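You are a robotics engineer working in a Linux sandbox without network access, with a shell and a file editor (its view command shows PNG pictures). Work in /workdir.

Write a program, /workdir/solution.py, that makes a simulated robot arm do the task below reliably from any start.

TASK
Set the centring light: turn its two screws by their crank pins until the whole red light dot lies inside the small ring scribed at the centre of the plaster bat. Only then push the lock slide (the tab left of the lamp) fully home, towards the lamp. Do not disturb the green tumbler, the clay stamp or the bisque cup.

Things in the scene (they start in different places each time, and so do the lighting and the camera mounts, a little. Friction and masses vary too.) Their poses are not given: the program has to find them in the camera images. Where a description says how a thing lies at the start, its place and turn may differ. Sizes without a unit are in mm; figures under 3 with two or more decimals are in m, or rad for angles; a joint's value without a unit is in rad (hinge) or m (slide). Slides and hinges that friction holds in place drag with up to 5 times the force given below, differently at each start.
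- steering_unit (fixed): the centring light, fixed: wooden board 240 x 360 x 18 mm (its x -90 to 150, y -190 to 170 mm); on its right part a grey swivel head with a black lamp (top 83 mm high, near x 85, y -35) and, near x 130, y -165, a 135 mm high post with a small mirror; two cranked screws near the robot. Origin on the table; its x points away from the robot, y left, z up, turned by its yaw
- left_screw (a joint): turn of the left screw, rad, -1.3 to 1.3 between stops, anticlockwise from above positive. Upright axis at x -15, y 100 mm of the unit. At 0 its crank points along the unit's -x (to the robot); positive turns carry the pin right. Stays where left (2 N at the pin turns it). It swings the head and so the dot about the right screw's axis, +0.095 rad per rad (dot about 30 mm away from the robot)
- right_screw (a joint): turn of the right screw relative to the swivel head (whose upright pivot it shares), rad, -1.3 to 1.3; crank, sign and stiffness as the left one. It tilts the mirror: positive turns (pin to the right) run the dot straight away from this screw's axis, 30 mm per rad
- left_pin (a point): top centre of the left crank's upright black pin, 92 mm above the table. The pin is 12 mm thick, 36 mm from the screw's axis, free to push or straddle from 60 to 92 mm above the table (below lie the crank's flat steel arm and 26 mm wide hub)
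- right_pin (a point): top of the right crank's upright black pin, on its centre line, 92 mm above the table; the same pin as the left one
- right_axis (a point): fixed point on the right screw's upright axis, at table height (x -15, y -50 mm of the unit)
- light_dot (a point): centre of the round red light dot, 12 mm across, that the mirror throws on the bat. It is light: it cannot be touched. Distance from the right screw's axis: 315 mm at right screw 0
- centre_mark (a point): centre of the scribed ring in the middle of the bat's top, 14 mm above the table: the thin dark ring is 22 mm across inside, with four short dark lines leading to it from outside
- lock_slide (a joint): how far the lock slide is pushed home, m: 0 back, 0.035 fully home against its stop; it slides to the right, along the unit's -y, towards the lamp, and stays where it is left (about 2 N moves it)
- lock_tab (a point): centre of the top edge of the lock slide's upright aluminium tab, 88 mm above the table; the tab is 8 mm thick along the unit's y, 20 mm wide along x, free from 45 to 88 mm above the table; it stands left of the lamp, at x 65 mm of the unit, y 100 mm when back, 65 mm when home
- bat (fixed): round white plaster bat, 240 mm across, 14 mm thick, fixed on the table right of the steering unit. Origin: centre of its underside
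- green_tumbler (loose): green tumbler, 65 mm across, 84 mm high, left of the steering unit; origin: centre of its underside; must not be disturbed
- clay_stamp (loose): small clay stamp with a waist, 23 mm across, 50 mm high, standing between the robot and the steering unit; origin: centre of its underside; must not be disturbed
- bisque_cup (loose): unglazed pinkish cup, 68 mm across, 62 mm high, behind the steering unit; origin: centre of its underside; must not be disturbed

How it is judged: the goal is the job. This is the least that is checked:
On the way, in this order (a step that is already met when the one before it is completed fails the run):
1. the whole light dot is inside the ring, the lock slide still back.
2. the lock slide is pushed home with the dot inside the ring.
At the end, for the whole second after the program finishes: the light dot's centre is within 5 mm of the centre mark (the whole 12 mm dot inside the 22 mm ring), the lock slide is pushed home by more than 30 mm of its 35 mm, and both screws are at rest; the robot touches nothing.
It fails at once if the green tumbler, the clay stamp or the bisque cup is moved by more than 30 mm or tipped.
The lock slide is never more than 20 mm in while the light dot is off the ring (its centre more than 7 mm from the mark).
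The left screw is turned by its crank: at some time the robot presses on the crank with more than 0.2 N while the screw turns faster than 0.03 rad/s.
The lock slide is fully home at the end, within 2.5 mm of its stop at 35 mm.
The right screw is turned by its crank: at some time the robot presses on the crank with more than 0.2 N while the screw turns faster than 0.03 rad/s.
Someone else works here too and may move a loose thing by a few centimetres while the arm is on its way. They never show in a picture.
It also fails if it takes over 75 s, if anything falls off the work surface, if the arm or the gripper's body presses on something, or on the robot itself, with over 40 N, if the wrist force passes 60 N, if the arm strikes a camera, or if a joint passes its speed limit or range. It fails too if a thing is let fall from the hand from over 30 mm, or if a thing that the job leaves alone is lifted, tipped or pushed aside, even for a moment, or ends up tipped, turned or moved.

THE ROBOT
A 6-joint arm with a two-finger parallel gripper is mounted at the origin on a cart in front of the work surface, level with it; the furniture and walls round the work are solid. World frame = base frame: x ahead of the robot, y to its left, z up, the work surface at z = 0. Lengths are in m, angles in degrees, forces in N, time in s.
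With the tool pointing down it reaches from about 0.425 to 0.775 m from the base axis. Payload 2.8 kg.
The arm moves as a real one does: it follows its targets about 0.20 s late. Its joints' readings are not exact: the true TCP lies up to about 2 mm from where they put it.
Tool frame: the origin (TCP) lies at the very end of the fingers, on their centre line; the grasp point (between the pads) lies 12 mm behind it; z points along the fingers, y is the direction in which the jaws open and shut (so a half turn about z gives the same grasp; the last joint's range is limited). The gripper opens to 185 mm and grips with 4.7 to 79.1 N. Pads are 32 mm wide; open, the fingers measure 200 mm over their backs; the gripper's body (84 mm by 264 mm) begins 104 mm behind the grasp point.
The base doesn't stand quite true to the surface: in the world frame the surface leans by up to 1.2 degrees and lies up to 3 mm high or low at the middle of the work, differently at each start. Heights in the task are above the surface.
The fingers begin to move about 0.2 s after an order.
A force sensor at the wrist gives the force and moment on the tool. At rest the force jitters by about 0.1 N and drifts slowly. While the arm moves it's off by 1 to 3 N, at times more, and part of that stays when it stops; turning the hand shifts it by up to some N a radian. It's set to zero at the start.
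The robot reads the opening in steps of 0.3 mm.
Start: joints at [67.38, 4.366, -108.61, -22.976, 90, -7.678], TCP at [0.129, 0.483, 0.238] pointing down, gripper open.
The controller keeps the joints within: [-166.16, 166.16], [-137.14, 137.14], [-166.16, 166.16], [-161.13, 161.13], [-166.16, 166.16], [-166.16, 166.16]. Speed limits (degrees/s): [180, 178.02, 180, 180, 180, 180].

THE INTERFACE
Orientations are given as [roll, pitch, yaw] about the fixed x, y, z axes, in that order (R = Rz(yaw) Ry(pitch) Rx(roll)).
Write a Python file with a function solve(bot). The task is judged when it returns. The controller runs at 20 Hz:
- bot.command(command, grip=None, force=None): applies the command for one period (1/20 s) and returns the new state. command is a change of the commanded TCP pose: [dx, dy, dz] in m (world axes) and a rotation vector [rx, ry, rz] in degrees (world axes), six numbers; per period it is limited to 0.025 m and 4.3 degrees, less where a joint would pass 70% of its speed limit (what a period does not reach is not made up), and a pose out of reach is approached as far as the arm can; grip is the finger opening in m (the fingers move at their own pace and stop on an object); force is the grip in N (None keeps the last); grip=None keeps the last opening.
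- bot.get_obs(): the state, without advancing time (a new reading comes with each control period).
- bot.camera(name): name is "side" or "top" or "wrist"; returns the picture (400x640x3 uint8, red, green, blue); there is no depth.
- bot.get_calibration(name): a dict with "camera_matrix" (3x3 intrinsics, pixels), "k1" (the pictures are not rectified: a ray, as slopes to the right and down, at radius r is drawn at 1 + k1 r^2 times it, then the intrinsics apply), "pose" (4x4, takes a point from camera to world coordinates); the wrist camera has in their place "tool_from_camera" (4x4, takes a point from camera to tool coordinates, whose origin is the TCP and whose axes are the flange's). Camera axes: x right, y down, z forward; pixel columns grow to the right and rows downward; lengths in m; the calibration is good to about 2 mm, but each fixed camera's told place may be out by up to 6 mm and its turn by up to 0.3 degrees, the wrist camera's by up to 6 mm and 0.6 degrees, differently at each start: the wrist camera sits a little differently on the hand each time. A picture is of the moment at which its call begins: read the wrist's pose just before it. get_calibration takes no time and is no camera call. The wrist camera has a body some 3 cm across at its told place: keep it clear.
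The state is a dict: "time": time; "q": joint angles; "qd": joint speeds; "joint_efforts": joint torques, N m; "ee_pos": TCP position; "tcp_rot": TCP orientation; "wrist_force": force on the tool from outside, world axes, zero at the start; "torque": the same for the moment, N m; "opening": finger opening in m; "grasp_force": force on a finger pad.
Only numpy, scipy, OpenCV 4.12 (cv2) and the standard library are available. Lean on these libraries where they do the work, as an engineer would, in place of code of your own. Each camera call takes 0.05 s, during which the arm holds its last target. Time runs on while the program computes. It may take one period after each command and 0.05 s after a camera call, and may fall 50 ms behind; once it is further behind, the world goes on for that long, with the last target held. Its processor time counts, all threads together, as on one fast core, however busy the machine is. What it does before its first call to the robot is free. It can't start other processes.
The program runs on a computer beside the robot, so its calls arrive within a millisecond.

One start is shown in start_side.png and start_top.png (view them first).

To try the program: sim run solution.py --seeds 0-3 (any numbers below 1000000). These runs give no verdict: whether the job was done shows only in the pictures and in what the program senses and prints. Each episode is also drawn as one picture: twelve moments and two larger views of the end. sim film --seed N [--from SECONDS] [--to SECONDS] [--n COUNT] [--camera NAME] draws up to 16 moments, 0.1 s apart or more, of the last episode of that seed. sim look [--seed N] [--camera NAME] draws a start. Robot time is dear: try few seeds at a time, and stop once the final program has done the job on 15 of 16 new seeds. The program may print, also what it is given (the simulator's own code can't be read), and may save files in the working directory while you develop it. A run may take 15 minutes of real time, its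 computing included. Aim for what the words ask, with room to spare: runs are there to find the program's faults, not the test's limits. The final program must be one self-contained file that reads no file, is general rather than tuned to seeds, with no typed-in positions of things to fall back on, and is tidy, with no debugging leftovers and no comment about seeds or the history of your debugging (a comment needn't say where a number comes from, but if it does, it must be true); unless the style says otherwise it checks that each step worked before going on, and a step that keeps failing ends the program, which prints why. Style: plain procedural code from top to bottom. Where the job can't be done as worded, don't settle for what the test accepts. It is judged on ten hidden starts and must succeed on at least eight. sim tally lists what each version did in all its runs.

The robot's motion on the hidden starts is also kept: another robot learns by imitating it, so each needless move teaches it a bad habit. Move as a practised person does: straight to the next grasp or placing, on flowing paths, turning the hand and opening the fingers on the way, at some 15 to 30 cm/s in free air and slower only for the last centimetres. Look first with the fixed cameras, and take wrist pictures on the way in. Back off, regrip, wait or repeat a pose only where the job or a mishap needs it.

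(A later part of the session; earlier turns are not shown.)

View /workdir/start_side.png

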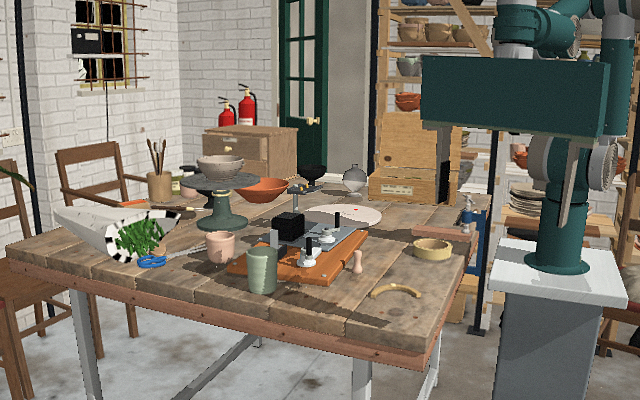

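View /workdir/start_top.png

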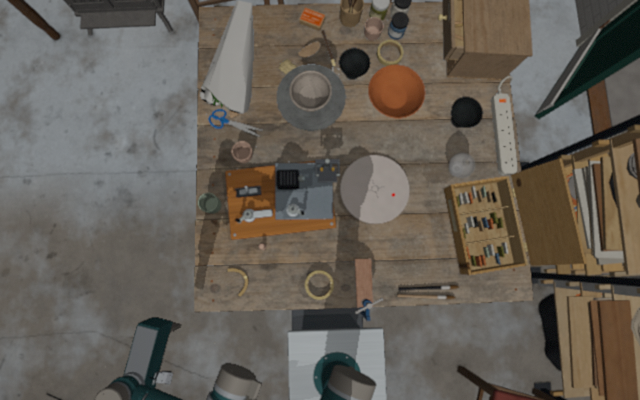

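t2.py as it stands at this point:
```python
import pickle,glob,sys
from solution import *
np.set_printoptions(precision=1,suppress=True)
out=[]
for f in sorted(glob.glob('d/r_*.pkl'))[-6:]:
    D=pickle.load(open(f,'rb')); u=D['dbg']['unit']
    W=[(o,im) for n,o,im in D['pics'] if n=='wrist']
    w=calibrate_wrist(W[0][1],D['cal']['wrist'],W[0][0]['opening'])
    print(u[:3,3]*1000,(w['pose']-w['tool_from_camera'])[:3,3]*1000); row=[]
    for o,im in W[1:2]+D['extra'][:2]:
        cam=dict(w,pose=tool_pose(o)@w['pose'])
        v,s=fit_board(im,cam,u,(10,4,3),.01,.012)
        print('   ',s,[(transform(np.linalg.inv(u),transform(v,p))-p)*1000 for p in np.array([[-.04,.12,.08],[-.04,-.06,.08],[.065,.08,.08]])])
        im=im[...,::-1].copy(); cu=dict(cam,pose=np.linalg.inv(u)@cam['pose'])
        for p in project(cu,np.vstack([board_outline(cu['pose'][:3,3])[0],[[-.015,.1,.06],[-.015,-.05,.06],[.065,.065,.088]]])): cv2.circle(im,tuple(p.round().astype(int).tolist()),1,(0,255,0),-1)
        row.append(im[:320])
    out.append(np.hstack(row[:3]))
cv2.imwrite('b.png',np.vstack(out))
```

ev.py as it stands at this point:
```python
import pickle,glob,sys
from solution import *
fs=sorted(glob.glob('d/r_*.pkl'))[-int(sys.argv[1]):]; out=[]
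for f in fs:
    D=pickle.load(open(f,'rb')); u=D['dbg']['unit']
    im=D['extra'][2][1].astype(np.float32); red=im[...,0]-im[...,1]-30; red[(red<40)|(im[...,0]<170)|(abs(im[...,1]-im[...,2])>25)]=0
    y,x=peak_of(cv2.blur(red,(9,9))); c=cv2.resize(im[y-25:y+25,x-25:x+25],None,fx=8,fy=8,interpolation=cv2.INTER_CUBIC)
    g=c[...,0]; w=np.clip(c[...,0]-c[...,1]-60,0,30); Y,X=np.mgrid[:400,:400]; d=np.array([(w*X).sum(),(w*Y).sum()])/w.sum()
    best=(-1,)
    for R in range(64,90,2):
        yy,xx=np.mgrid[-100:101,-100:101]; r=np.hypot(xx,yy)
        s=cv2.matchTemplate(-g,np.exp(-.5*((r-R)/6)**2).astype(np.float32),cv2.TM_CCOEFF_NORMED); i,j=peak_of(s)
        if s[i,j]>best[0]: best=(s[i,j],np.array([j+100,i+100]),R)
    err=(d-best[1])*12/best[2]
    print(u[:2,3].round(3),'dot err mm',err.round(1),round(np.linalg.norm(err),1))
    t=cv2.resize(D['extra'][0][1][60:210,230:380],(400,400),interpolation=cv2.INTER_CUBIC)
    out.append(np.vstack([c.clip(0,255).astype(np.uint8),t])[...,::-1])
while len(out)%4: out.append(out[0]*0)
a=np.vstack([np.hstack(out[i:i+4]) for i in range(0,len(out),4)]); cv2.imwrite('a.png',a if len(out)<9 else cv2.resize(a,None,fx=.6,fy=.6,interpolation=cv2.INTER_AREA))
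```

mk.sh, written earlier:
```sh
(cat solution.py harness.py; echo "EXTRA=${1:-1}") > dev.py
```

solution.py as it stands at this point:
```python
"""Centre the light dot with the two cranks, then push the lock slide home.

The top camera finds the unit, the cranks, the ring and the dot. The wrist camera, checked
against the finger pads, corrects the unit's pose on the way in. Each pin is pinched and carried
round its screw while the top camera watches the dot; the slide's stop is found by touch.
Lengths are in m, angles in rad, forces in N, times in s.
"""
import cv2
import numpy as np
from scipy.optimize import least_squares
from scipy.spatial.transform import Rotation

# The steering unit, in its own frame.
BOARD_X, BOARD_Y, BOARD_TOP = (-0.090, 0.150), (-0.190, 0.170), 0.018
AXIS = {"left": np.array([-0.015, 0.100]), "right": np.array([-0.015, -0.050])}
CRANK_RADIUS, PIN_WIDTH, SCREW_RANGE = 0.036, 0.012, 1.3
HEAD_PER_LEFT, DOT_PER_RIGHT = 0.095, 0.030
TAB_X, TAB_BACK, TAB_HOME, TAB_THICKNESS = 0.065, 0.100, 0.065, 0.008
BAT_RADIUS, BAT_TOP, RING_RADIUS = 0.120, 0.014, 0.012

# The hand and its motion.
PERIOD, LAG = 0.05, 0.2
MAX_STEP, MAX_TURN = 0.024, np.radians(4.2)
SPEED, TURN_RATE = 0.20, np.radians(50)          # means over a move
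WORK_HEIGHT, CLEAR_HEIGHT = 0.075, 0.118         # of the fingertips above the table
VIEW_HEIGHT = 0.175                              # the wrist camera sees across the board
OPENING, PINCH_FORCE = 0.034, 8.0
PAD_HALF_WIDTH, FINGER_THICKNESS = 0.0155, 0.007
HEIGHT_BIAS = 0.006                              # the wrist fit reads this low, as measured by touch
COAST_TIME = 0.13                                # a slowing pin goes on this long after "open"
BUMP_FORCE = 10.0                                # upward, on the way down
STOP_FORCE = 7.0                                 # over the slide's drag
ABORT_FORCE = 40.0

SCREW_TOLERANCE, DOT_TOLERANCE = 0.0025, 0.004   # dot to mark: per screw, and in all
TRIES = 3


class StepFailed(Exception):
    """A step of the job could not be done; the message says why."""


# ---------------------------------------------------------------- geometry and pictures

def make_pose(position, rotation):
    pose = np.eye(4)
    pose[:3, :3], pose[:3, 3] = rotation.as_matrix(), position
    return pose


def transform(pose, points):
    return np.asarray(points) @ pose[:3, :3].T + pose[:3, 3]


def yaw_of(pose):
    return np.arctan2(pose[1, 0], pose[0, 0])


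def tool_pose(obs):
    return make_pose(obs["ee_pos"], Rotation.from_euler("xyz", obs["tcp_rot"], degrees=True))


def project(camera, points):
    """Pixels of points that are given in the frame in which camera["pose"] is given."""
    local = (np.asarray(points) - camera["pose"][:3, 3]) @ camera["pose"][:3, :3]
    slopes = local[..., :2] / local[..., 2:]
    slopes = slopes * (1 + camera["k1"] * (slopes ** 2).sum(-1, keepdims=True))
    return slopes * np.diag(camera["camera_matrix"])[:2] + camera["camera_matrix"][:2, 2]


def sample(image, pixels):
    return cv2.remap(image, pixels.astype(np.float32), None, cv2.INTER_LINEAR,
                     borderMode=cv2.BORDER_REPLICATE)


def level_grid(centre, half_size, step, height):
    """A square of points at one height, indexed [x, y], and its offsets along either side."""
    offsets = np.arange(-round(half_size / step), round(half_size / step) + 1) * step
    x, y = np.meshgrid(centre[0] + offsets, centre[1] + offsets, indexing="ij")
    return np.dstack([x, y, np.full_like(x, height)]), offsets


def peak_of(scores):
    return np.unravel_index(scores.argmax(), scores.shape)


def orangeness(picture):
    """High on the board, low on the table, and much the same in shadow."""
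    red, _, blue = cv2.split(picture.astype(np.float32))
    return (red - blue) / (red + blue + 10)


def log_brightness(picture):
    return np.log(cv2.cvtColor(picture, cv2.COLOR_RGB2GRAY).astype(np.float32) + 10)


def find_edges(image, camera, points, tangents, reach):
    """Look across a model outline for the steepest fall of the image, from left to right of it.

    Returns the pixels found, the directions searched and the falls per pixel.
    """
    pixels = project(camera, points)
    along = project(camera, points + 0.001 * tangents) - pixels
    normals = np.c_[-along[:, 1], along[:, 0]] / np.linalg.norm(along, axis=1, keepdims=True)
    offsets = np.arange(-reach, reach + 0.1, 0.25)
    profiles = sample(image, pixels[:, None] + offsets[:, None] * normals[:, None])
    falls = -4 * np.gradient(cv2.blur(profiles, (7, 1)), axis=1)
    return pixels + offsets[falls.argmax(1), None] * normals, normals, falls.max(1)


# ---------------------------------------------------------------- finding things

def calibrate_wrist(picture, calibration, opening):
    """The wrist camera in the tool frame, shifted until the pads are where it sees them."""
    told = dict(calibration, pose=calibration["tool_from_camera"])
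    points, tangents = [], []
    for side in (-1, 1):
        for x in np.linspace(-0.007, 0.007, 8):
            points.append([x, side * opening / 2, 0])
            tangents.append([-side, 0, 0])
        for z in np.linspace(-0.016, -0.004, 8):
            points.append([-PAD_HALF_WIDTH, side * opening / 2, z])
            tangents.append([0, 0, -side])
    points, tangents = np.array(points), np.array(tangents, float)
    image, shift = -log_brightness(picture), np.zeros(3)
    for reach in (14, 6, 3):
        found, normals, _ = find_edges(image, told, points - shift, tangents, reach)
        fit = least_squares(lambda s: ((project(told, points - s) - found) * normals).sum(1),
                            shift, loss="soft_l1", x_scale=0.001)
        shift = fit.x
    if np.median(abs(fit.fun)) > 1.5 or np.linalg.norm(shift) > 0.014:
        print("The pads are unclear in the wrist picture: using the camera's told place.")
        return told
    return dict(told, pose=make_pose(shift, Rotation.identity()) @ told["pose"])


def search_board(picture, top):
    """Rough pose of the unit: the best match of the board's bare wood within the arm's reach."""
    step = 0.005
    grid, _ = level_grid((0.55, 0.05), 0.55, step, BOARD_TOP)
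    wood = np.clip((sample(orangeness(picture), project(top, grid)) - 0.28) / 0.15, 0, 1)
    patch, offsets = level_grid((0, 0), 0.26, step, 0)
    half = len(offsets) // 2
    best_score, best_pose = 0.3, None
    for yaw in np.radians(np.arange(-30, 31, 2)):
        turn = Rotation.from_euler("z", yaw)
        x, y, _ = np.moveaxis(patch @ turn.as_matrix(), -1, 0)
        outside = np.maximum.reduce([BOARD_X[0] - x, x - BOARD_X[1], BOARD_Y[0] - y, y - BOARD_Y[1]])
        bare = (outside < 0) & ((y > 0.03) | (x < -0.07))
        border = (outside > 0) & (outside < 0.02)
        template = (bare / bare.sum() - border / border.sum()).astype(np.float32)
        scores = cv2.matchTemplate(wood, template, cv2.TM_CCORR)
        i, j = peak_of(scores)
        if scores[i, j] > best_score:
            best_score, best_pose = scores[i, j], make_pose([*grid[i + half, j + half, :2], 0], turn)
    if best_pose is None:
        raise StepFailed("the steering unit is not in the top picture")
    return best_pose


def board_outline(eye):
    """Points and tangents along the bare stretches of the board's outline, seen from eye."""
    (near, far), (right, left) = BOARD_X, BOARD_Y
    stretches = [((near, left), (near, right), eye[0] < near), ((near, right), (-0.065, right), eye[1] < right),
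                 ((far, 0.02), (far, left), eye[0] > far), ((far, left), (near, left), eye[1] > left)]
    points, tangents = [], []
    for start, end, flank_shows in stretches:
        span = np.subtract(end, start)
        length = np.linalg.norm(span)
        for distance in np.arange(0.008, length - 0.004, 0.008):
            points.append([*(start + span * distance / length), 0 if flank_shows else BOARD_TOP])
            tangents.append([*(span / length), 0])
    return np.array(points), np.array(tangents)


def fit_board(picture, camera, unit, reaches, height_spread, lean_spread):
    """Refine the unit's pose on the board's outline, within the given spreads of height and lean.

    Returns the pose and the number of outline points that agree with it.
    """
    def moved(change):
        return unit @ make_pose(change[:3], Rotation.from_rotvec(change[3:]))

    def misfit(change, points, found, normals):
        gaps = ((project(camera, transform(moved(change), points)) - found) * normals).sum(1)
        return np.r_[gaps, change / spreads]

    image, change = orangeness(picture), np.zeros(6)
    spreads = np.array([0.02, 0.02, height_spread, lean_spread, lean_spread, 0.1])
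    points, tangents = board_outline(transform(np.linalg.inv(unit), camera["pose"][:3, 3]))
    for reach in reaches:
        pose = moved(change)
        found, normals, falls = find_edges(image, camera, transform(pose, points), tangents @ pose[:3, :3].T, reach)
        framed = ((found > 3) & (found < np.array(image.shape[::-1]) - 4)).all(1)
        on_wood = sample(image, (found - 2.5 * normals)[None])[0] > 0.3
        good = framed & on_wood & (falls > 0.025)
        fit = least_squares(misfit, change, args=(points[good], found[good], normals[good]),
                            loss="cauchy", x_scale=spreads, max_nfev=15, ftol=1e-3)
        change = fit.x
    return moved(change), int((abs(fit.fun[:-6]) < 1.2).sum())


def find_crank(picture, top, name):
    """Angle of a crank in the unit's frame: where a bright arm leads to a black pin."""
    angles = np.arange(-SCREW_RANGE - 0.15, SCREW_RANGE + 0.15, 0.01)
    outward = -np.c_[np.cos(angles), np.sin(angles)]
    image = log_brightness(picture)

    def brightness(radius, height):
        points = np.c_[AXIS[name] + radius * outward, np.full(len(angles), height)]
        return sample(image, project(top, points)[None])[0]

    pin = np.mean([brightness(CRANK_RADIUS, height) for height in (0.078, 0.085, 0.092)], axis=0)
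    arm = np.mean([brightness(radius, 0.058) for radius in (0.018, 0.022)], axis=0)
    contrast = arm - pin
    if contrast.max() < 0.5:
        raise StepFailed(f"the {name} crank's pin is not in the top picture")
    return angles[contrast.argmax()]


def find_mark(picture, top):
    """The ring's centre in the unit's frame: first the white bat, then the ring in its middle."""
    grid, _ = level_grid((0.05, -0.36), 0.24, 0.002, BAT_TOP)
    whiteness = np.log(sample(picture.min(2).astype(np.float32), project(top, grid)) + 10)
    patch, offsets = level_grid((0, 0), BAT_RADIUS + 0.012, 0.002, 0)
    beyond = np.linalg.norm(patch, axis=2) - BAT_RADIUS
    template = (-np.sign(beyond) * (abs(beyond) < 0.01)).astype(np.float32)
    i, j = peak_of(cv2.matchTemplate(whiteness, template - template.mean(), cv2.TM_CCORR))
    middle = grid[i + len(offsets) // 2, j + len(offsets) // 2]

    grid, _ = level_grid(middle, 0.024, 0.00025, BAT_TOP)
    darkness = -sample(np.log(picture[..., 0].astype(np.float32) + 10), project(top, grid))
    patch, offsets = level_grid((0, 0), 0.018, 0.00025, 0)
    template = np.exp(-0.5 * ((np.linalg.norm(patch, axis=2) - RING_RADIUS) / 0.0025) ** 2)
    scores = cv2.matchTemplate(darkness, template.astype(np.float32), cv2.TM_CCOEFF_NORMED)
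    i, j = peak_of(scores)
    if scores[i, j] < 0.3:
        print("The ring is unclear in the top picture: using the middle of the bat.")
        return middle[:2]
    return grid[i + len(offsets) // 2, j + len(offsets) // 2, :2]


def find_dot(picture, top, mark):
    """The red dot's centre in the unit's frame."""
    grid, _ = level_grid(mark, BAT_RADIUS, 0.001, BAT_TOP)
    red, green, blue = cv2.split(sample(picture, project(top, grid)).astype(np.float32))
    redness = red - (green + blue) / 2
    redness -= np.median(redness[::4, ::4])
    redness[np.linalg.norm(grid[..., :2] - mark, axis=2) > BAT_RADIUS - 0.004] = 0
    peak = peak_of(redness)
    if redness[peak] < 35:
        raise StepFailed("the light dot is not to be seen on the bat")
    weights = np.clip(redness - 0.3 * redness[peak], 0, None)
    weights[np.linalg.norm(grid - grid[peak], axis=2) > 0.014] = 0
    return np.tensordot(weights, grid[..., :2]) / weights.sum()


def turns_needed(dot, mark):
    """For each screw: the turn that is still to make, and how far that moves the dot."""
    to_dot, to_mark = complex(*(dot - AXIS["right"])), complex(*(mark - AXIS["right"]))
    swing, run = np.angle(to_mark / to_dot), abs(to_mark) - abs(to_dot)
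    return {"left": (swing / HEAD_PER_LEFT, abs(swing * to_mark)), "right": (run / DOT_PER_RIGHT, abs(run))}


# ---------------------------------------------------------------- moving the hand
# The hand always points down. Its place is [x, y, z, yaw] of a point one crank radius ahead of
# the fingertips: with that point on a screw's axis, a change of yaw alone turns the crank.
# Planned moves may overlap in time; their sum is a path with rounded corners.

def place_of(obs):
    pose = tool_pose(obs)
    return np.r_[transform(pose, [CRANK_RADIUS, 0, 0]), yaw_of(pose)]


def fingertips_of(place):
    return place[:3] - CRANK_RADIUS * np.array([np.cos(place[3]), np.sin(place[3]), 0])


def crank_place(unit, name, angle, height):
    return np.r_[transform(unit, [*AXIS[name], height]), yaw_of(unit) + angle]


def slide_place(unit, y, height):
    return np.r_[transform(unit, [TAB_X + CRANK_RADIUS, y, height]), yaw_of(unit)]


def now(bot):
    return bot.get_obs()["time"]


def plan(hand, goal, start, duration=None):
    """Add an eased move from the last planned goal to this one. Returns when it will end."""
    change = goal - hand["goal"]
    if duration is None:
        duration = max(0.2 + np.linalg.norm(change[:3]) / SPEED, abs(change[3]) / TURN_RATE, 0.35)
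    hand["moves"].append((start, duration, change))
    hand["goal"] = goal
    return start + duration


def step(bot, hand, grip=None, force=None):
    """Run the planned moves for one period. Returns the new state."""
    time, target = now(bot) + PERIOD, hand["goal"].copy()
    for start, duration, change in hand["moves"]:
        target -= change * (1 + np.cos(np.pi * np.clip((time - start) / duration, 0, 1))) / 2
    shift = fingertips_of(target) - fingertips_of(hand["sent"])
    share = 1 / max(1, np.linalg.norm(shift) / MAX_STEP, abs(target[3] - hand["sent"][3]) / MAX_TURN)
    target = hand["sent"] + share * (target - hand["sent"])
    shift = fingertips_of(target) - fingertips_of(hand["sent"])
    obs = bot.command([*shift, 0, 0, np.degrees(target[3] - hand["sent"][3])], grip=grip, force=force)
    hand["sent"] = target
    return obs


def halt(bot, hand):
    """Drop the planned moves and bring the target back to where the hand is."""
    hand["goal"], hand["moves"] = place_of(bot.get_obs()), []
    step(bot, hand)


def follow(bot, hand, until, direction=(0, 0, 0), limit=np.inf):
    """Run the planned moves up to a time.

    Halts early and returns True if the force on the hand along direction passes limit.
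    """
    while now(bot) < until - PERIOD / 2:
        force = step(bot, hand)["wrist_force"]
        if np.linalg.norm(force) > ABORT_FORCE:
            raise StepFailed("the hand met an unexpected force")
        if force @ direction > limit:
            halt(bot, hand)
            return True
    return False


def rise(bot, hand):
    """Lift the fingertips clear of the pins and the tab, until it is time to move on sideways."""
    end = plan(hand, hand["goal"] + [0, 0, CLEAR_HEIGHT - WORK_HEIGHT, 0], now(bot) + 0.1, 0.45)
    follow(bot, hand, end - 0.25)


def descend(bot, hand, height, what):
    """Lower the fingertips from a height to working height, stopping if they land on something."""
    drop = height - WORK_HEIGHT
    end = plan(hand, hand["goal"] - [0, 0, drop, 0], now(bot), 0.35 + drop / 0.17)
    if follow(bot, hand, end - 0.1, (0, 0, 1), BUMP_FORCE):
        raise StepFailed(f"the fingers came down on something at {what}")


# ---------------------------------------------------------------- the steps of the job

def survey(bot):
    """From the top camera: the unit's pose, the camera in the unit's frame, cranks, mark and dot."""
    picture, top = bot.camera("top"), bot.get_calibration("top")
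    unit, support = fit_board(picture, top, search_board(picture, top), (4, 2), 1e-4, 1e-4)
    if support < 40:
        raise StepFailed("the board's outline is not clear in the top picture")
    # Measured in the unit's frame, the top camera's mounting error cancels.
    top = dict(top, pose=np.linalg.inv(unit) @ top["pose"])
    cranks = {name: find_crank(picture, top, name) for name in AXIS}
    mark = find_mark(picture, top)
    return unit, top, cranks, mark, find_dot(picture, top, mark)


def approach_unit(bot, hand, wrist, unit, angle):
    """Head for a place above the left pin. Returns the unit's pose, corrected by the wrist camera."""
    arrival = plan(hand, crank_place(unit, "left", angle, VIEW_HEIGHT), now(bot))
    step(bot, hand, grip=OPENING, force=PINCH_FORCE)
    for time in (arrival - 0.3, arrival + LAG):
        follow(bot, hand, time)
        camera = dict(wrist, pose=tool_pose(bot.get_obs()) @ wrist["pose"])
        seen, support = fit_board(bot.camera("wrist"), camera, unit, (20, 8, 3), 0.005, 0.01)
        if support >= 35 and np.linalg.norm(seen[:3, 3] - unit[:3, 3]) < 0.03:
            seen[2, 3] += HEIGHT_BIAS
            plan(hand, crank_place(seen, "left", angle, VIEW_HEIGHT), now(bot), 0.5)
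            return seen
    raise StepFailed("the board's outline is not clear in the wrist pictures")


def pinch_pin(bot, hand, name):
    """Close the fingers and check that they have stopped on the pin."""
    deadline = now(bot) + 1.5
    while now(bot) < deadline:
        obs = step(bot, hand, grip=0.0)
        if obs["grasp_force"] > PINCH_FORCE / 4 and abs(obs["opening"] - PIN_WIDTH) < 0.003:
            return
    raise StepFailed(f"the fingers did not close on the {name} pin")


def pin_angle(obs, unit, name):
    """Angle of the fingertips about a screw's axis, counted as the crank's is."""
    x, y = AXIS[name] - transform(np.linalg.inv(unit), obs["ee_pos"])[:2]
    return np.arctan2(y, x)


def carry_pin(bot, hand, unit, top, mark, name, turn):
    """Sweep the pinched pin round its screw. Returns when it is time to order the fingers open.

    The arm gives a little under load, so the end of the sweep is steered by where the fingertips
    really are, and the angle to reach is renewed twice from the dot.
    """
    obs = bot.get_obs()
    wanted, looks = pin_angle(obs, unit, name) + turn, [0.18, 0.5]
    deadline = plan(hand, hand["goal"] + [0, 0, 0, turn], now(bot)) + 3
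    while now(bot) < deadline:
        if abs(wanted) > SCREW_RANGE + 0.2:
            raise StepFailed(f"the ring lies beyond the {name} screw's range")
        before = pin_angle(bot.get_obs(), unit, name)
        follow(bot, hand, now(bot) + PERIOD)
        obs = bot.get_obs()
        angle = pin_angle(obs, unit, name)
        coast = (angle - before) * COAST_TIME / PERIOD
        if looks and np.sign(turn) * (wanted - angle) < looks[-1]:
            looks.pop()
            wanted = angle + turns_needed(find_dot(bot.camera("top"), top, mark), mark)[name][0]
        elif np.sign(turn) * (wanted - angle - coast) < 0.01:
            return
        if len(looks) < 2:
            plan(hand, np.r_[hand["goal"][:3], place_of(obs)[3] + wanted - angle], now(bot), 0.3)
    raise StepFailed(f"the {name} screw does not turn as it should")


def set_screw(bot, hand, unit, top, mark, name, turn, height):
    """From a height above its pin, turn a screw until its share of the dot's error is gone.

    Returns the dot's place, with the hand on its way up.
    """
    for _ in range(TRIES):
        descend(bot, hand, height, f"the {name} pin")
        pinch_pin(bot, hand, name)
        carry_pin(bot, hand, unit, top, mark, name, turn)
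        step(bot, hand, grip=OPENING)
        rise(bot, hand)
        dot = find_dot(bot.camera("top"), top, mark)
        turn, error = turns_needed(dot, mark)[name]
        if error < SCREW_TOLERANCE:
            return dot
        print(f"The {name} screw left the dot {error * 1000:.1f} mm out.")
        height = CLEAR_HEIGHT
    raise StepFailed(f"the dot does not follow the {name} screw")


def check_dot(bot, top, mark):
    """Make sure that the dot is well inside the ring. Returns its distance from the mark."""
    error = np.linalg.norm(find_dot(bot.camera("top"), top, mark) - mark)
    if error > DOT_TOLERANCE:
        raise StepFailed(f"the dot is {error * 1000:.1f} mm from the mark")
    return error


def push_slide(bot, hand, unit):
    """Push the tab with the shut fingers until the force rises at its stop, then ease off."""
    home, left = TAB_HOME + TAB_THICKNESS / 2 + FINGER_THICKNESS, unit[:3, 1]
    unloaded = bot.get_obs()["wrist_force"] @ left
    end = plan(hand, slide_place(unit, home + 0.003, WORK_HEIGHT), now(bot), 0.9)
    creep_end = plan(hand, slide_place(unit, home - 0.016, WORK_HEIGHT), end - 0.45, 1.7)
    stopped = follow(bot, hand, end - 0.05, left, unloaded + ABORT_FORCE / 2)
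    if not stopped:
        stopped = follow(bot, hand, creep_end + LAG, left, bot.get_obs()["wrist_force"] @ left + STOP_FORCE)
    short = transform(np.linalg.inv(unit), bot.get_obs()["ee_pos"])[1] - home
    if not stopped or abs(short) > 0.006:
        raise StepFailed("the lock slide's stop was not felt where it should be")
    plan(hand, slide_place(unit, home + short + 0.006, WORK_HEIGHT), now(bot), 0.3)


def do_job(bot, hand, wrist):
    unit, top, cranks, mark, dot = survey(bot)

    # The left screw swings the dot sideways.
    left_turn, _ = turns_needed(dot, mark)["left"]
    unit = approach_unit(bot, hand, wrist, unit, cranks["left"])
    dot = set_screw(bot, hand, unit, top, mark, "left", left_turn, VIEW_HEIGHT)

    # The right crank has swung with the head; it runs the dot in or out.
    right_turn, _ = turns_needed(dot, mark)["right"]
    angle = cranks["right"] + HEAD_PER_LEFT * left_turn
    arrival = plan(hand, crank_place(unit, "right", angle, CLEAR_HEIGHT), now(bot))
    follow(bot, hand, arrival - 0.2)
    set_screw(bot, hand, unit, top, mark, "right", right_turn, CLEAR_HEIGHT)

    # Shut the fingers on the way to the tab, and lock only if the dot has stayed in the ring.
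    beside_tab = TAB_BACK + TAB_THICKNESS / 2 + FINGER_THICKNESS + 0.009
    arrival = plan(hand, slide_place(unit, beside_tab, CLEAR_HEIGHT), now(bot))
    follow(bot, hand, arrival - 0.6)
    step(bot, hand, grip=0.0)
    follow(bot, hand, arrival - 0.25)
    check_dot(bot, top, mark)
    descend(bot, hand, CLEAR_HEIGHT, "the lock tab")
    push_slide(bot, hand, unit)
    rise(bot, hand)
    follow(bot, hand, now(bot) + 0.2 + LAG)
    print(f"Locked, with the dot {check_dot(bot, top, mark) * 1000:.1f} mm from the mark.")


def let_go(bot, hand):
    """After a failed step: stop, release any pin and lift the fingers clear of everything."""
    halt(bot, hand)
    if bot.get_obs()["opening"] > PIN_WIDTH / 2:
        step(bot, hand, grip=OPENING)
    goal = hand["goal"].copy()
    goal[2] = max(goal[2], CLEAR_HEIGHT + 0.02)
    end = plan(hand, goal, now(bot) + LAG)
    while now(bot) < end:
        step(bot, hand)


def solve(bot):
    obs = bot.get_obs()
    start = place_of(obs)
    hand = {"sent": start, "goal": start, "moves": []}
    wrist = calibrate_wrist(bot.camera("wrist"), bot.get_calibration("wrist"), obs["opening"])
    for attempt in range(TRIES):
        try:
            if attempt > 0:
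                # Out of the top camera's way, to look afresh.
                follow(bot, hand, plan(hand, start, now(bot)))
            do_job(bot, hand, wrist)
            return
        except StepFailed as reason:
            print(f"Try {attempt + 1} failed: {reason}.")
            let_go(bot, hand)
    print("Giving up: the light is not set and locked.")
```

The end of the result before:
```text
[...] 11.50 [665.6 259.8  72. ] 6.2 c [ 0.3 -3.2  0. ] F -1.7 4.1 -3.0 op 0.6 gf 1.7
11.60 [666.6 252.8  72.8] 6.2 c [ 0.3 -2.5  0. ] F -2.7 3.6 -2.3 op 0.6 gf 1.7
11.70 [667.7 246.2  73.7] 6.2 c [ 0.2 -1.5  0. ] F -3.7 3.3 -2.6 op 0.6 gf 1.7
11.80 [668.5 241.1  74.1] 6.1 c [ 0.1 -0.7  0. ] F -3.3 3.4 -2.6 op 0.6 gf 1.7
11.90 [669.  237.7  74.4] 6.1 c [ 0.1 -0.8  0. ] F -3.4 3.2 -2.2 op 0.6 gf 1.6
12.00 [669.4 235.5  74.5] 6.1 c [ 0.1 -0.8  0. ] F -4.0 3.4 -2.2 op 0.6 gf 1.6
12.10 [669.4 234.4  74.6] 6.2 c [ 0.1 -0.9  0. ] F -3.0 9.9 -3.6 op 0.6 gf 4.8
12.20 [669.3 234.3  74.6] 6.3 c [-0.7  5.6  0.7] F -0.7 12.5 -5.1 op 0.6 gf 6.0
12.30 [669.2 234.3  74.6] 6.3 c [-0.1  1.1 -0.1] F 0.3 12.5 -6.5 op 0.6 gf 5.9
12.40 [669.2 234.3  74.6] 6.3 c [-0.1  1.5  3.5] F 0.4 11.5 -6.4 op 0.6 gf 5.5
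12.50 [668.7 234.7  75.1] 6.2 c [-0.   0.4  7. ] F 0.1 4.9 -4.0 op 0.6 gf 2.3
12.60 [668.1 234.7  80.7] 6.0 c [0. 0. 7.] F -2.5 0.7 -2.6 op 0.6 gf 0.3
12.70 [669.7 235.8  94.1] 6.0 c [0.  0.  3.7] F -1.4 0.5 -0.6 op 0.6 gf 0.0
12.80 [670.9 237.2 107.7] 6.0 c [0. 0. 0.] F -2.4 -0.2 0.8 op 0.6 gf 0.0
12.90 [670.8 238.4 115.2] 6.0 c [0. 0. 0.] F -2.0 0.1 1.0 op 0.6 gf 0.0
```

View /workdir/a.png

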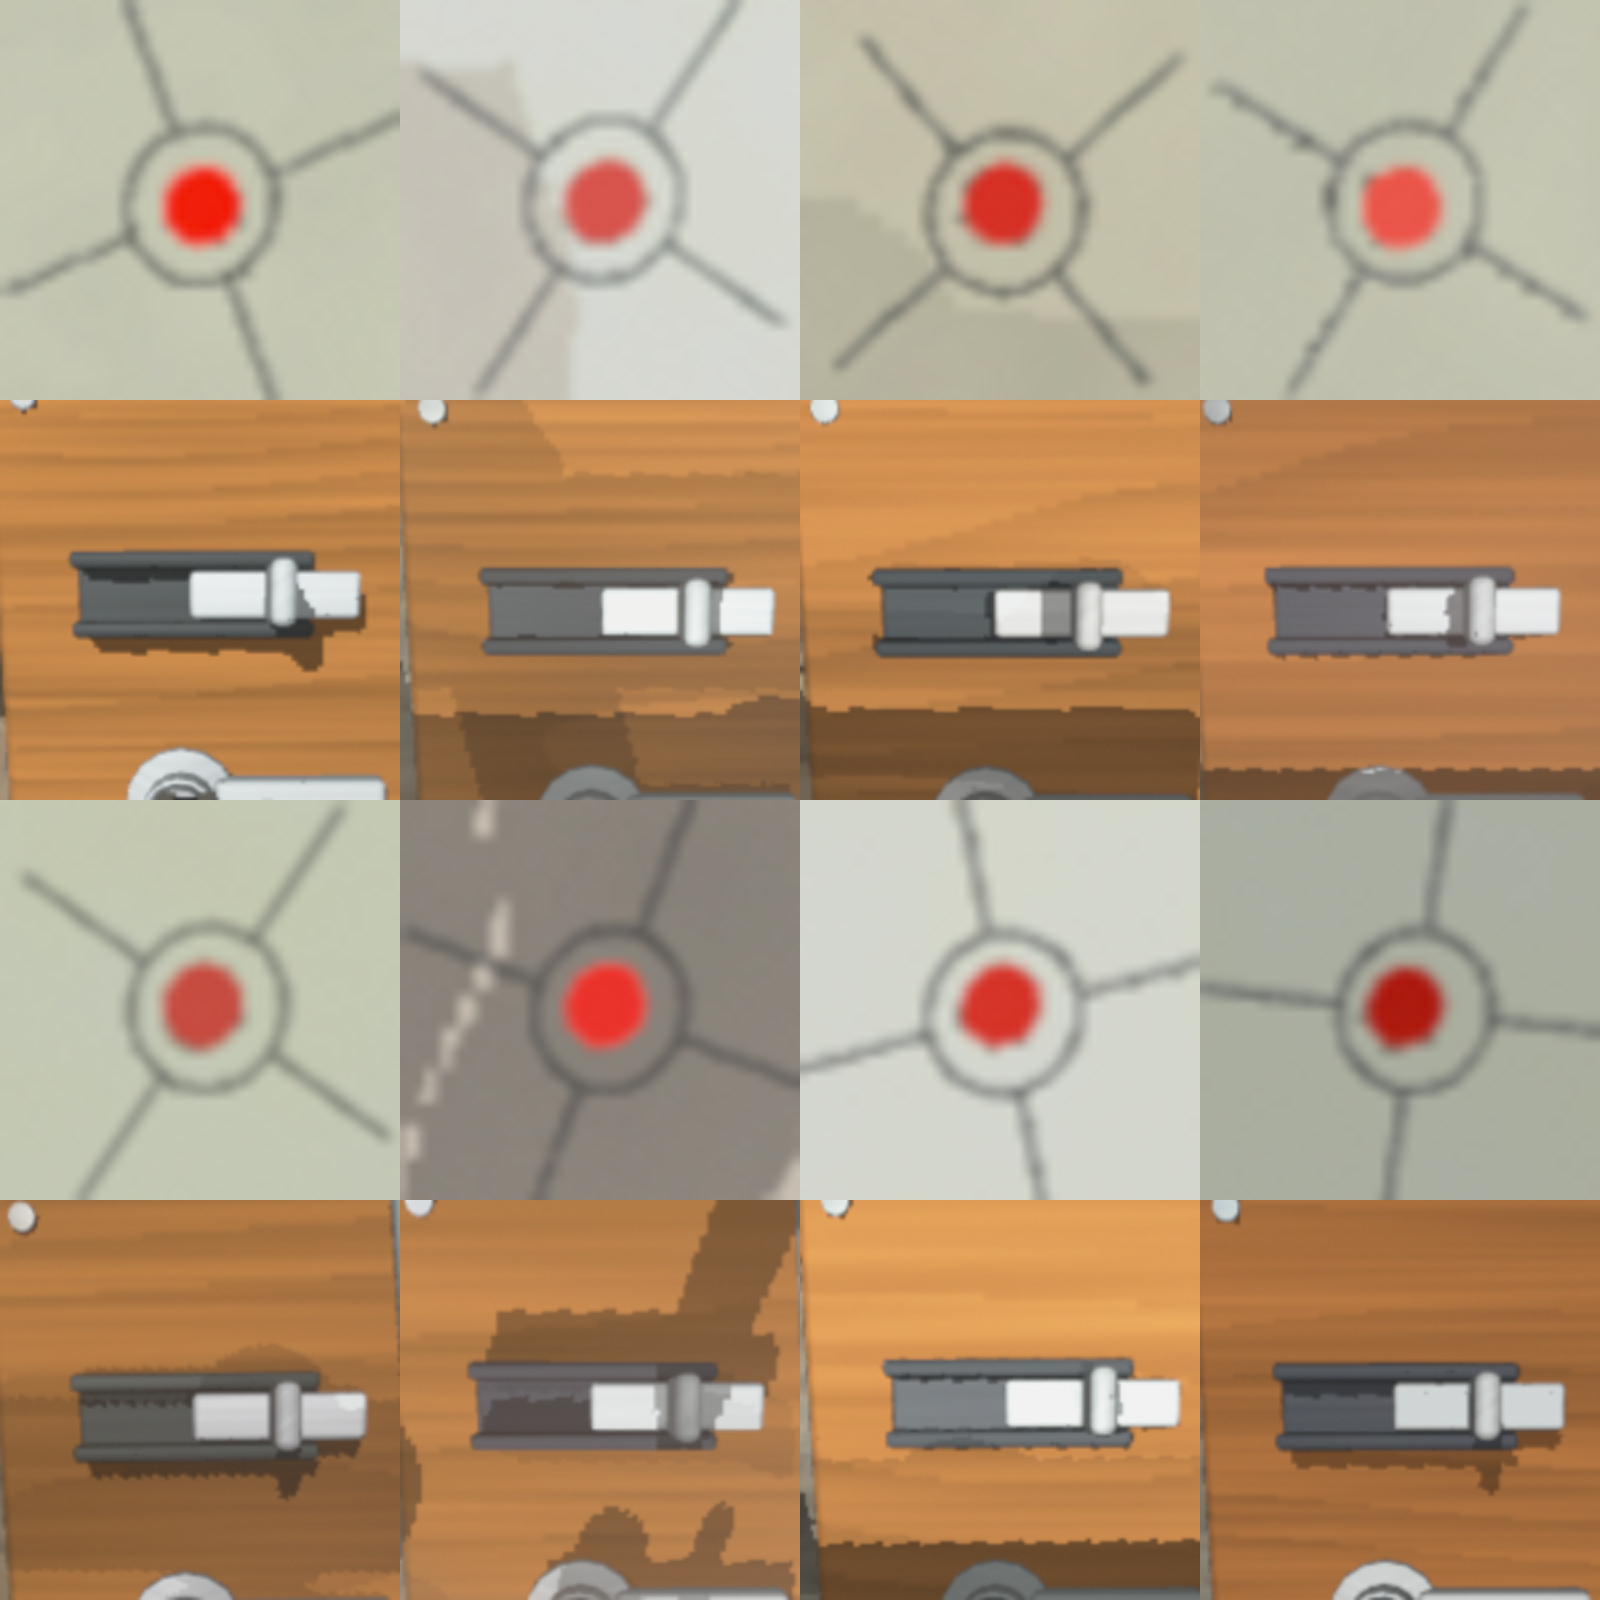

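```bash
cd /workdir; sed -i 's/\[-6:\]/[-4:-3]/' t2.py; python3 t2.py; cat > t4.py <<'E'
import pickle,glob
import solution as S
from solution import *
np.set_printoptions(precision=1,suppress=True)
L=[pickle.load(open(f,'rb'))['top'] for f in sorted(glob.glob('d/s_*.pkl'))]
for f in sorted(glob.glob('d/r_*.pkl'))[-8:]:
    D=pickle.load(open(f,'rb')); L.append(([im for n,o,im in D['pics'] if n=='top'][0],D['cal']['top']))
out=[]
for img,top in L:
    u,s=fit_board(img,top,search_board(img,top),(4,2),1e-4,1e-4); top=dict(top,pose=np.linalg.inv(u)@top['pose'])
    m=find_mark(img,top); c=m.copy()
    a=np.linspace(0,2*np.pi,90,endpoint=False); e=np.c_[np.cos(a),np.sin(a),a*0]; t=np.c_[-np.sin(a),np.cos(a),a*0]
    im=np.log(img.min(2).astype(np.float32)+10)
    f,n,fl=find_edges(im,top,np.r_[m,.014]+.12*e,t,2.5)
    r=least_squares(lambda p:((project(top,np.r_[p[:2],.014]+p[2]*e)-f)*n).sum(1),np.r_[m,.12],loss='cauchy',f_scale=.3,x_scale=.001)
    print(s,(r.x[:2]-m)*1000,round(r.x[2]*1000,1),np.median(fl).round(2))
    g,_=level_grid(m,.14,.001,.014); out.append(sample(img,project(top,g))[::-1,::-1,::-1])
cv2.imwrite('a.png',np.vstack([np.hstack(out[i:i+5]) for i in range(0,20,5)]))
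E
python3 t4.py
```

View /workdir/b.png

View /workdir/a.png

```text
[488.2 122.2   0.1] [3.3 1.1 2. ]
    83 [array([ 0.6, -0.4, -5.2]), array([ 0.6, -0.4, -5.9]), array([ 0.6, -0.4, -6. ])]
    82 [array([-0.9,  3.3, -6.2]), array([ 1. ,  3.3, -4.6]), array([-0.4,  4.4, -5.4])]
    85 [array([-0.5,  2.9, -6.4]), array([ 1.4,  2.9, -5.2]), array([-0.1,  4. , -5.9])]
87 [0.  0.2] 120.5 0.22
89 [0.5 0.7] 119.5 0.21
88 [-0.7  1.2] 120.0 0.21
86 [-0.3  0.1] 120.3 0.2
87 [-0.2 -0.3] 119.2 0.21
87 [-0.1  0.4] 120.2 0.19
86 [-0.7 -0.6] 119.8 0.17
87 [-0.3  0.1] 121.1 0.21
86 [ 0.4 -0.4] 120.2 0.23
89 [0.2 0.1] 120.1 0.21
89 [0.4 0.5] 120.7 0.25
88 [-0.8 -0.5] 119.4 0.18
87 [0.3 0.2] 119.6 0.2
87 [0.2 0.3] 119.8 0.2
86 [-0.4 -0.6] 120.1 0.18
88 [ 0.5 -1.2] 119.2 0.2
88 [-0.6 -0.3] 119.9 0.19
87 [-0.5  0.5] 119.3 0.19
87 [-0.1  0.3] 120.3 0.22
88 [ 0.5 -0.4] 119.9 0.2
```

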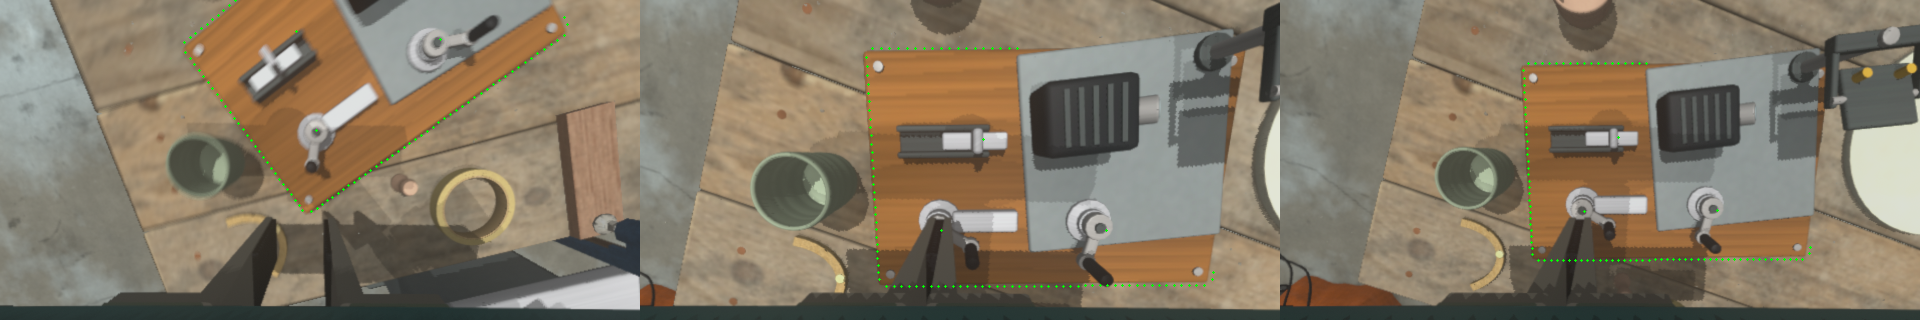

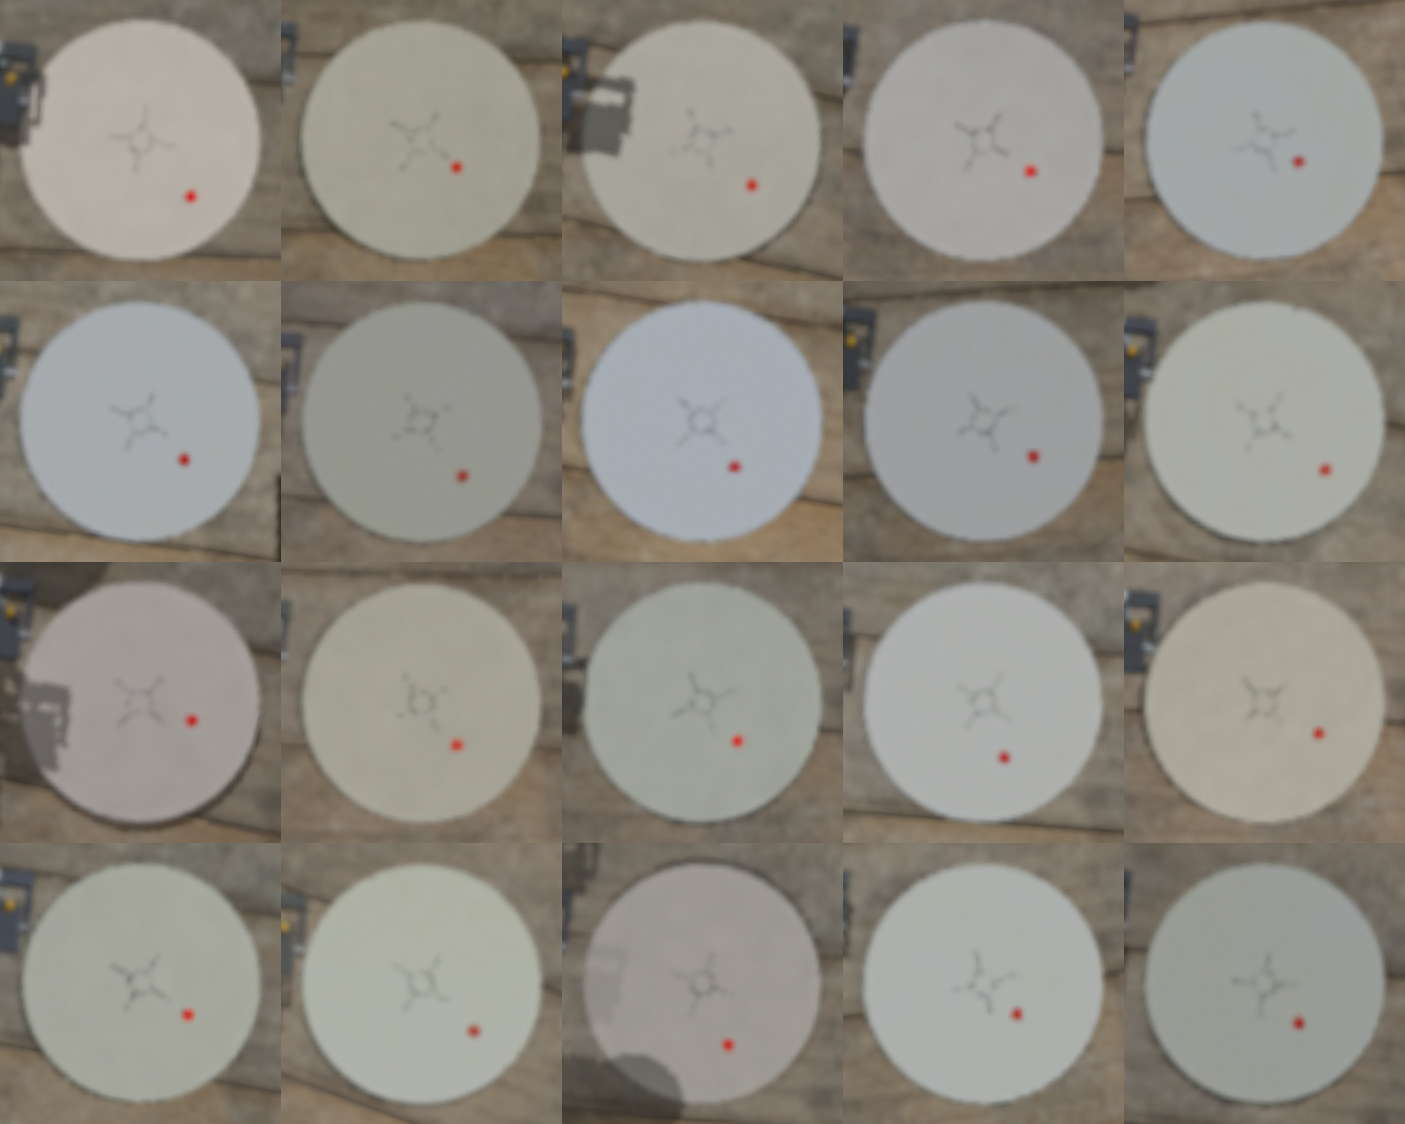

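```bash
cd /workdir; python3 - <<'E'
s=open('solution.py').read()
def rep(a,b):
    global s
    assert a in s,a
    s=s.replace(a,b)
def between(a,b,new):
    global s
    i=s.index(a); j=s.index(b,i); s=s[:i]+new+s[j:]
between("def find_mark","def find_dot",'''def find_bat(picture, top):
    """The bat's centre in the unit's frame: the best match of a white disc, refined on its rim."""
    whiteness = np.log(picture.min(2).astype(np.float32) + 10)
    grid, _ = level_grid((0.05, -0.36), 0.24, 0.002, BAT_TOP)
    patch, offsets = level_grid((0, 0), BAT_RADIUS + 0.012, 0.002, 0)
    beyond = np.linalg.norm(patch, axis=2) - BAT_RADIUS
    template = (-np.sign(beyond) * (abs(beyond) < 0.01)).astype(np.float32)
    scores = cv2.matchTemplate(sample(whiteness, project(top, grid)), template - template.mean(), cv2.TM_CCORR)
    i, j = peak_of(scores)
    centre = grid[i + len(offsets) // 2, j + len(offsets) // 2]

    def misfit(circle):
        rim = [circle[0], circle[1], BAT_TOP] + circle[2] * outward
        return ((project(top, rim) - found) * normals).sum(1)

    angles = np.radians(np.arange(0, 360, 4))
    outward = np.c_[np.cos(angles), np.sin(angles), np.zeros_like(angles)]
    found, normals, _ = find_edges(whiteness, top, centre + BAT_RADIUS * outward, np.cross([0, 0, 1], outward), 2.5)
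    fit = least_squares(misfit, [*centre[:2], BAT_RADIUS], loss="cauchy", f_scale=0.3, x_scale=0.001)
    if np.median(abs(fit.fun)) > 0.6:
        raise StepFailed("the bat is not in the top picture")
    return fit.x[:2]


def find_mark(picture, top):
    """The ring's centre in the unit's frame. The thin ring is faint, so the bat's rim vouches for it."""
    middle = find_bat(picture, top)
    grid, _ = level_grid(middle, 0.022, 0.00025, BAT_TOP)
    darkness = -sample(np.log(picture[..., 0].astype(np.float32) + 10), project(top, grid))
    patch, offsets = level_grid((0, 0), 0.018, 0.00025, 0)
    template = np.exp(-0.5 * ((np.linalg.norm(patch, axis=2) - RING_RADIUS) / 0.0025) ** 2)
    scores = cv2.matchTemplate(darkness, template.astype(np.float32), cv2.TM_CCOEFF_NORMED)
    i, j = peak_of(scores)
    ring = grid[i + len(offsets) // 2, j + len(offsets) // 2, :2]
    if scores[i, j] < 0.3 or np.linalg.norm(ring - middle) > 0.002:
        print("The ring is unclear in the top picture: using the middle of the bat.")
        return middle
    return (ring + middle) / 2


''')
rep("np.arange(-30, 31, 2)","np.arange(-40, 41, 2)")
rep("(arrival - 0.3, arrival + LAG)","(arrival - 0.15, arrival + LAG)")
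rep("abs(short) > 0.006","abs(short) > 0.008")
between("def check_dot","def push_slide",'''def dot_error(bot, top, mark):
    return np.linalg.norm(find_dot(bot.camera("top"), top, mark) - mark)


''')
rep("    check_dot(bot, top, mark)\n",'''    if dot_error(bot, top, mark) > DOT_TOLERANCE:
        raise StepFailed("the dot has not stayed well inside the ring")
''')
rep("{check_dot(","{dot_error(")
open('solution.py','w').write(s)
E
python3 t1.py | cut -c1-60
sh mk.sh 1; cat > fault.py <<'E'

_n=dict(c=0,p=0,d=0)
_fc=find_crank
def find_crank(p,t,name):
    _n['c']+=1
    return _fc(p,t,name)+(.47 if _n['c']==1 else 0)
_cp=carry_pin
def carry_pin(bot,hand,unit,top,mark,name,turn):
    _n['p']+=1
    _cp(bot,hand,unit,top,mark+([0,-.005] if _n['p']==2 else 0),name,turn)
_de=dot_error
def dot_error(*a):
    _n['d']+=1
    return _de(*a)+(.01 if _n['d']==1 else 0)
E
cat dev.py fault.py > devf.py; sim run devf.py --seeds 100; sim run dev.py --seeds 100; python3 ev.py 2
```

```text
seed 100: stopped at 3.49 s: the force at the wrist passed 60 N (3.49 s, 0.07 s of it while the program computed)
  peaks (forces smoothed over 0.04 s; joint_speed as a share of its limit): {'wrist_N': 60.06, 'joint_speed': 0.23}
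  printed:
    wristfit 82 [ 3.1  7.  -5.4] [-0.07  0.82 -0.78] unit [0.489 0.124] 20
seed 100 drawn, picture: /workdir/pics/film_35_100.png
1 run
seed 100: ran (18.77 s, 0.07 s of it while the program computed)
  peaks (forces smoothed over 0.04 s; joint_speed as a share of its limit): {'wrist_N': 16.82, 'joint_speed': 0.46}
  printed:
    wristfit 89 [ 2.4  7.2 -5.5] [ 0.02  0.81 -0.88] unit [0.488 0.124] 20
    halt at [66.2 79.5 74.3]
    Locked, with the dot 0.8 mm from the mark.
    end 13.52 1.77/-1.49 0.52/-1.48 0.15/-1.48 -0.03/-1.48 -0.03/-1.48 -0.03/-0.51 -0.03/-0.16 -0.03/0.01
seed 100 drawn, picture: /workdir/pics/film_36_100.png
1 run
[0.613 0.152] dot err mm [-1.6 -0.7] 1.8
[0.488 0.124] dot err mm [-0.7 -1.2] 1.4
Traceback (most recent call last):
  File "/workdir/t1.py", line 10, in <module>
    u,s=fit_board([(orangeness(img),top)],u0,(4,2),1e-4,1e-4); t3=time.time()
        ~~~~~~~~~^^^^^^^^^^^^^^^^^^^^^^^^^^^^^^^^^^^^^^^^^^^^
TypeError: fit_board() missing 1 required positional argument: 'lean_spread'
```

```bash
cd /workdir; cat > t5.py <<'E'
import pickle,glob
from solution import *
L=[(pickle.load(open(f,'rb'))['top'],None) for f in sorted(glob.glob('d/s_*.pkl'))]
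for f in sorted(glob.glob('d/r_*.pkl'))[-15:]:
    D=pickle.load(open(f,'rb')); L.append((([im for n,o,im in D['pics'] if n=='top'][0],D['cal']['top']),D))
def con(picture,top,name):
    angles=np.arange(-1.45,1.45,.01); outward=-np.c_[np.cos(angles),np.sin(angles)]; image=log_brightness(picture)
    b=lambda r,h: sample(image,project(top,np.c_[AXIS[name]+r*outward,np.full(len(angles),h)])[None])[0]
    c=np.mean([b(r,.058) for r in(.018,.022)],0)-np.mean([b(.036,h) for h in(.078,.085,.092)],0)
    a=angles[c.argmax()]; return '%5.2f (%.2f/%.2f)'%(a,c.max(),c[abs(angles-a)>.35].max())
for (img,top),D in L:
    u,s=fit_board(img,top,search_board(img,top),(4,2),1e-4,1e-4); top=dict(top,pose=np.linalg.inv(u)@top['pose'])
    find_mark(img,top)
    t=[con(img,top,n) for n in AXIS]
    if D:
        W=[(o,im) for n,o,im in D['pics'] if n=='wrist']
        w=calibrate_wrist(W[0][1],D['cal']['wrist'],W[0][0]['opening']); cam=dict(w,pose=tool_pose(W[1][0])@w['pose'])
        v,_=fit_board(W[1][1],cam,u,(20,8,3),.005,.01); cam['pose']=np.linalg.inv(v)@cam['pose']
        t+=['wrist']+[con(W[1][1],cam,n) for n in AXIS]
    print(*t)
E
python3 t5.py
```

```text
-1.10 (1.46/0.38)  0.65 (1.08/0.26)
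-0.86 (1.43/0.25)  0.64 (1.46/0.37)
-1.01 (1.38/0.65)  0.87 (1.04/0.36)
-1.13 (1.34/0.35)  0.95 (0.98/0.26)
-0.89 (1.40/0.44)  0.69 (1.17/0.49)
-0.84 (1.49/0.34)  1.01 (1.15/0.31)
-0.92 (1.22/0.25)  0.69 (1.05/0.23)
-0.82 (1.33/0.42)  0.69 (1.27/0.31)
-1.04 (1.37/0.42)  0.68 (1.04/0.24)
-1.04 (1.52/0.46)  0.87 (1.22/0.19)
-0.75 (1.44/0.41)  0.60 (1.34/0.41)
-1.15 (1.07/0.34)  1.01 (0.98/0.32)
-1.13 (1.34/0.35)  0.95 (0.98/0.26) wrist  0.10 (1.08/1.01)  1.41 (1.64/1.32)
-0.86 (1.43/0.25)  0.64 (1.46/0.37) wrist -0.74 (1.07/0.59)  0.66 (1.05/0.64)
-1.10 (1.46/0.38)  0.65 (1.08/0.26) wrist -1.05 (1.14/0.62)  0.46 (1.69/1.40)
-1.01 (1.38/0.65)  0.87 (1.04/0.36) wrist -0.92 (1.21/0.45)  0.67 (1.80/0.75)
-0.89 (1.40/0.44)  0.69 (1.17/0.49) wrist -0.79 (1.55/0.76)  0.56 (2.10/0.74)
-0.84 (1.49/0.34)  1.01 (1.15/0.31) wrist -0.77 (1.22/0.61)  0.98 (1.30/0.93)
-0.68 (1.12/0.32)  0.70 (0.87/0.16) wrist -0.68 (1.36/0.76)  0.55 (1.67/0.59)
-1.03 (1.55/0.46)  0.54 (1.10/0.18) wrist -0.98 (0.90/0.66)  0.41 (1.39/1.06)
-0.92 (1.21/0.38)  0.61 (1.23/0.36) wrist -0.83 (1.46/0.49)  0.61 (2.02/0.39)
-0.92 (1.34/0.36)  0.62 (1.31/0.37) wrist -0.83 (0.98/0.51)  0.61 (1.08/0.58)
-0.81 (1.00/0.40)  1.05 (0.78/0.22) wrist -0.69 (1.00/0.88)  0.98 (1.16/0.33)
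-1.06 (1.69/0.59)  0.66 (0.99/0.16) wrist -1.02 (1.04/0.51)  0.50 (1.39/0.87)
-0.80 (1.38/0.26)  0.92 (1.23/0.17) wrist -0.74 (1.53/0.76)  0.78 (1.90/0.32)
-1.02 (1.41/0.39)  0.89 (1.43/0.20) wrist -0.93 (1.85/0.85)  1.25 (1.89/1.26)
-0.81 (1.00/0.40)  1.05 (0.78/0.22) wrist -0.64 (1.08/0.89)  0.99 (1.15/0.31)
```

```bash
cd /workdir; sed -i 's/OPENING, PINCH_FORCE = 0.034/OPENING, PINCH_FORCE = 0.046/' solution.py; sed -i 's/(.47 if/(1.6 if/' fault.py; sh mk.sh 1; cat dev.py fault.py > devf.py; sim run devf.py --seeds 102; python3 ev.py 1
```

```text
seed 102: ran (38.67 s, 0.17 s of it while the program computed)
  peaks (forces smoothed over 0.04 s; joint_speed as a share of its limit): {'wrist_N': 16.12, 'joint_speed': 0.45}
  printed:
    wristfit 69 [-4.  -5.3 -5.6] [ 0.2  -0.    0.11] unit [0.509 0.159] 1
    Try 1 failed: the fingers did not close on the left pin.
    halt at [-36.6  71.5  76. ]
    wristfit 86 [-5.5 -3.7 -6.3] [0.27 0.05 0.12] unit [0.507 0.16 ] 1
    The right screw left the dot 4.9 mm out.
    Try 2 failed: the dot has not stayed well inside the ring.
    halt at [ 39.5  84.2 119. ]
    wristfit 64 [-4.3 -5.1 -5.9] [0.22 0.04 0.08] unit [0.508 0.159] 1
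    halt at [64.9 76.5 75.8]
    Locked, with the dot 0.4 mm from the mark.
    end 33.42 1.41/-0.99 1.41/-0.99 0.39/-0.98 0.19/-1.00 -0.00/-1.00 -0.00/-1.00 -0.03/-0.31 -0.03/-0.15 -0.00/-0.16 0.01/-0.07 0.01/-0.07 0.01/0.02 0.01/0.01 -0.01/0.00 -0.01/0.00 -0.01/0.00 -0.01/0.00 -0.01/0.00 -0.01/0.00 -0.01/0.00
seed 102 drawn, picture: /workdir/pics/film_37_102.png
1 run
[0.508 0.159] dot err mm [-0.7 -0.7] 1.0
```

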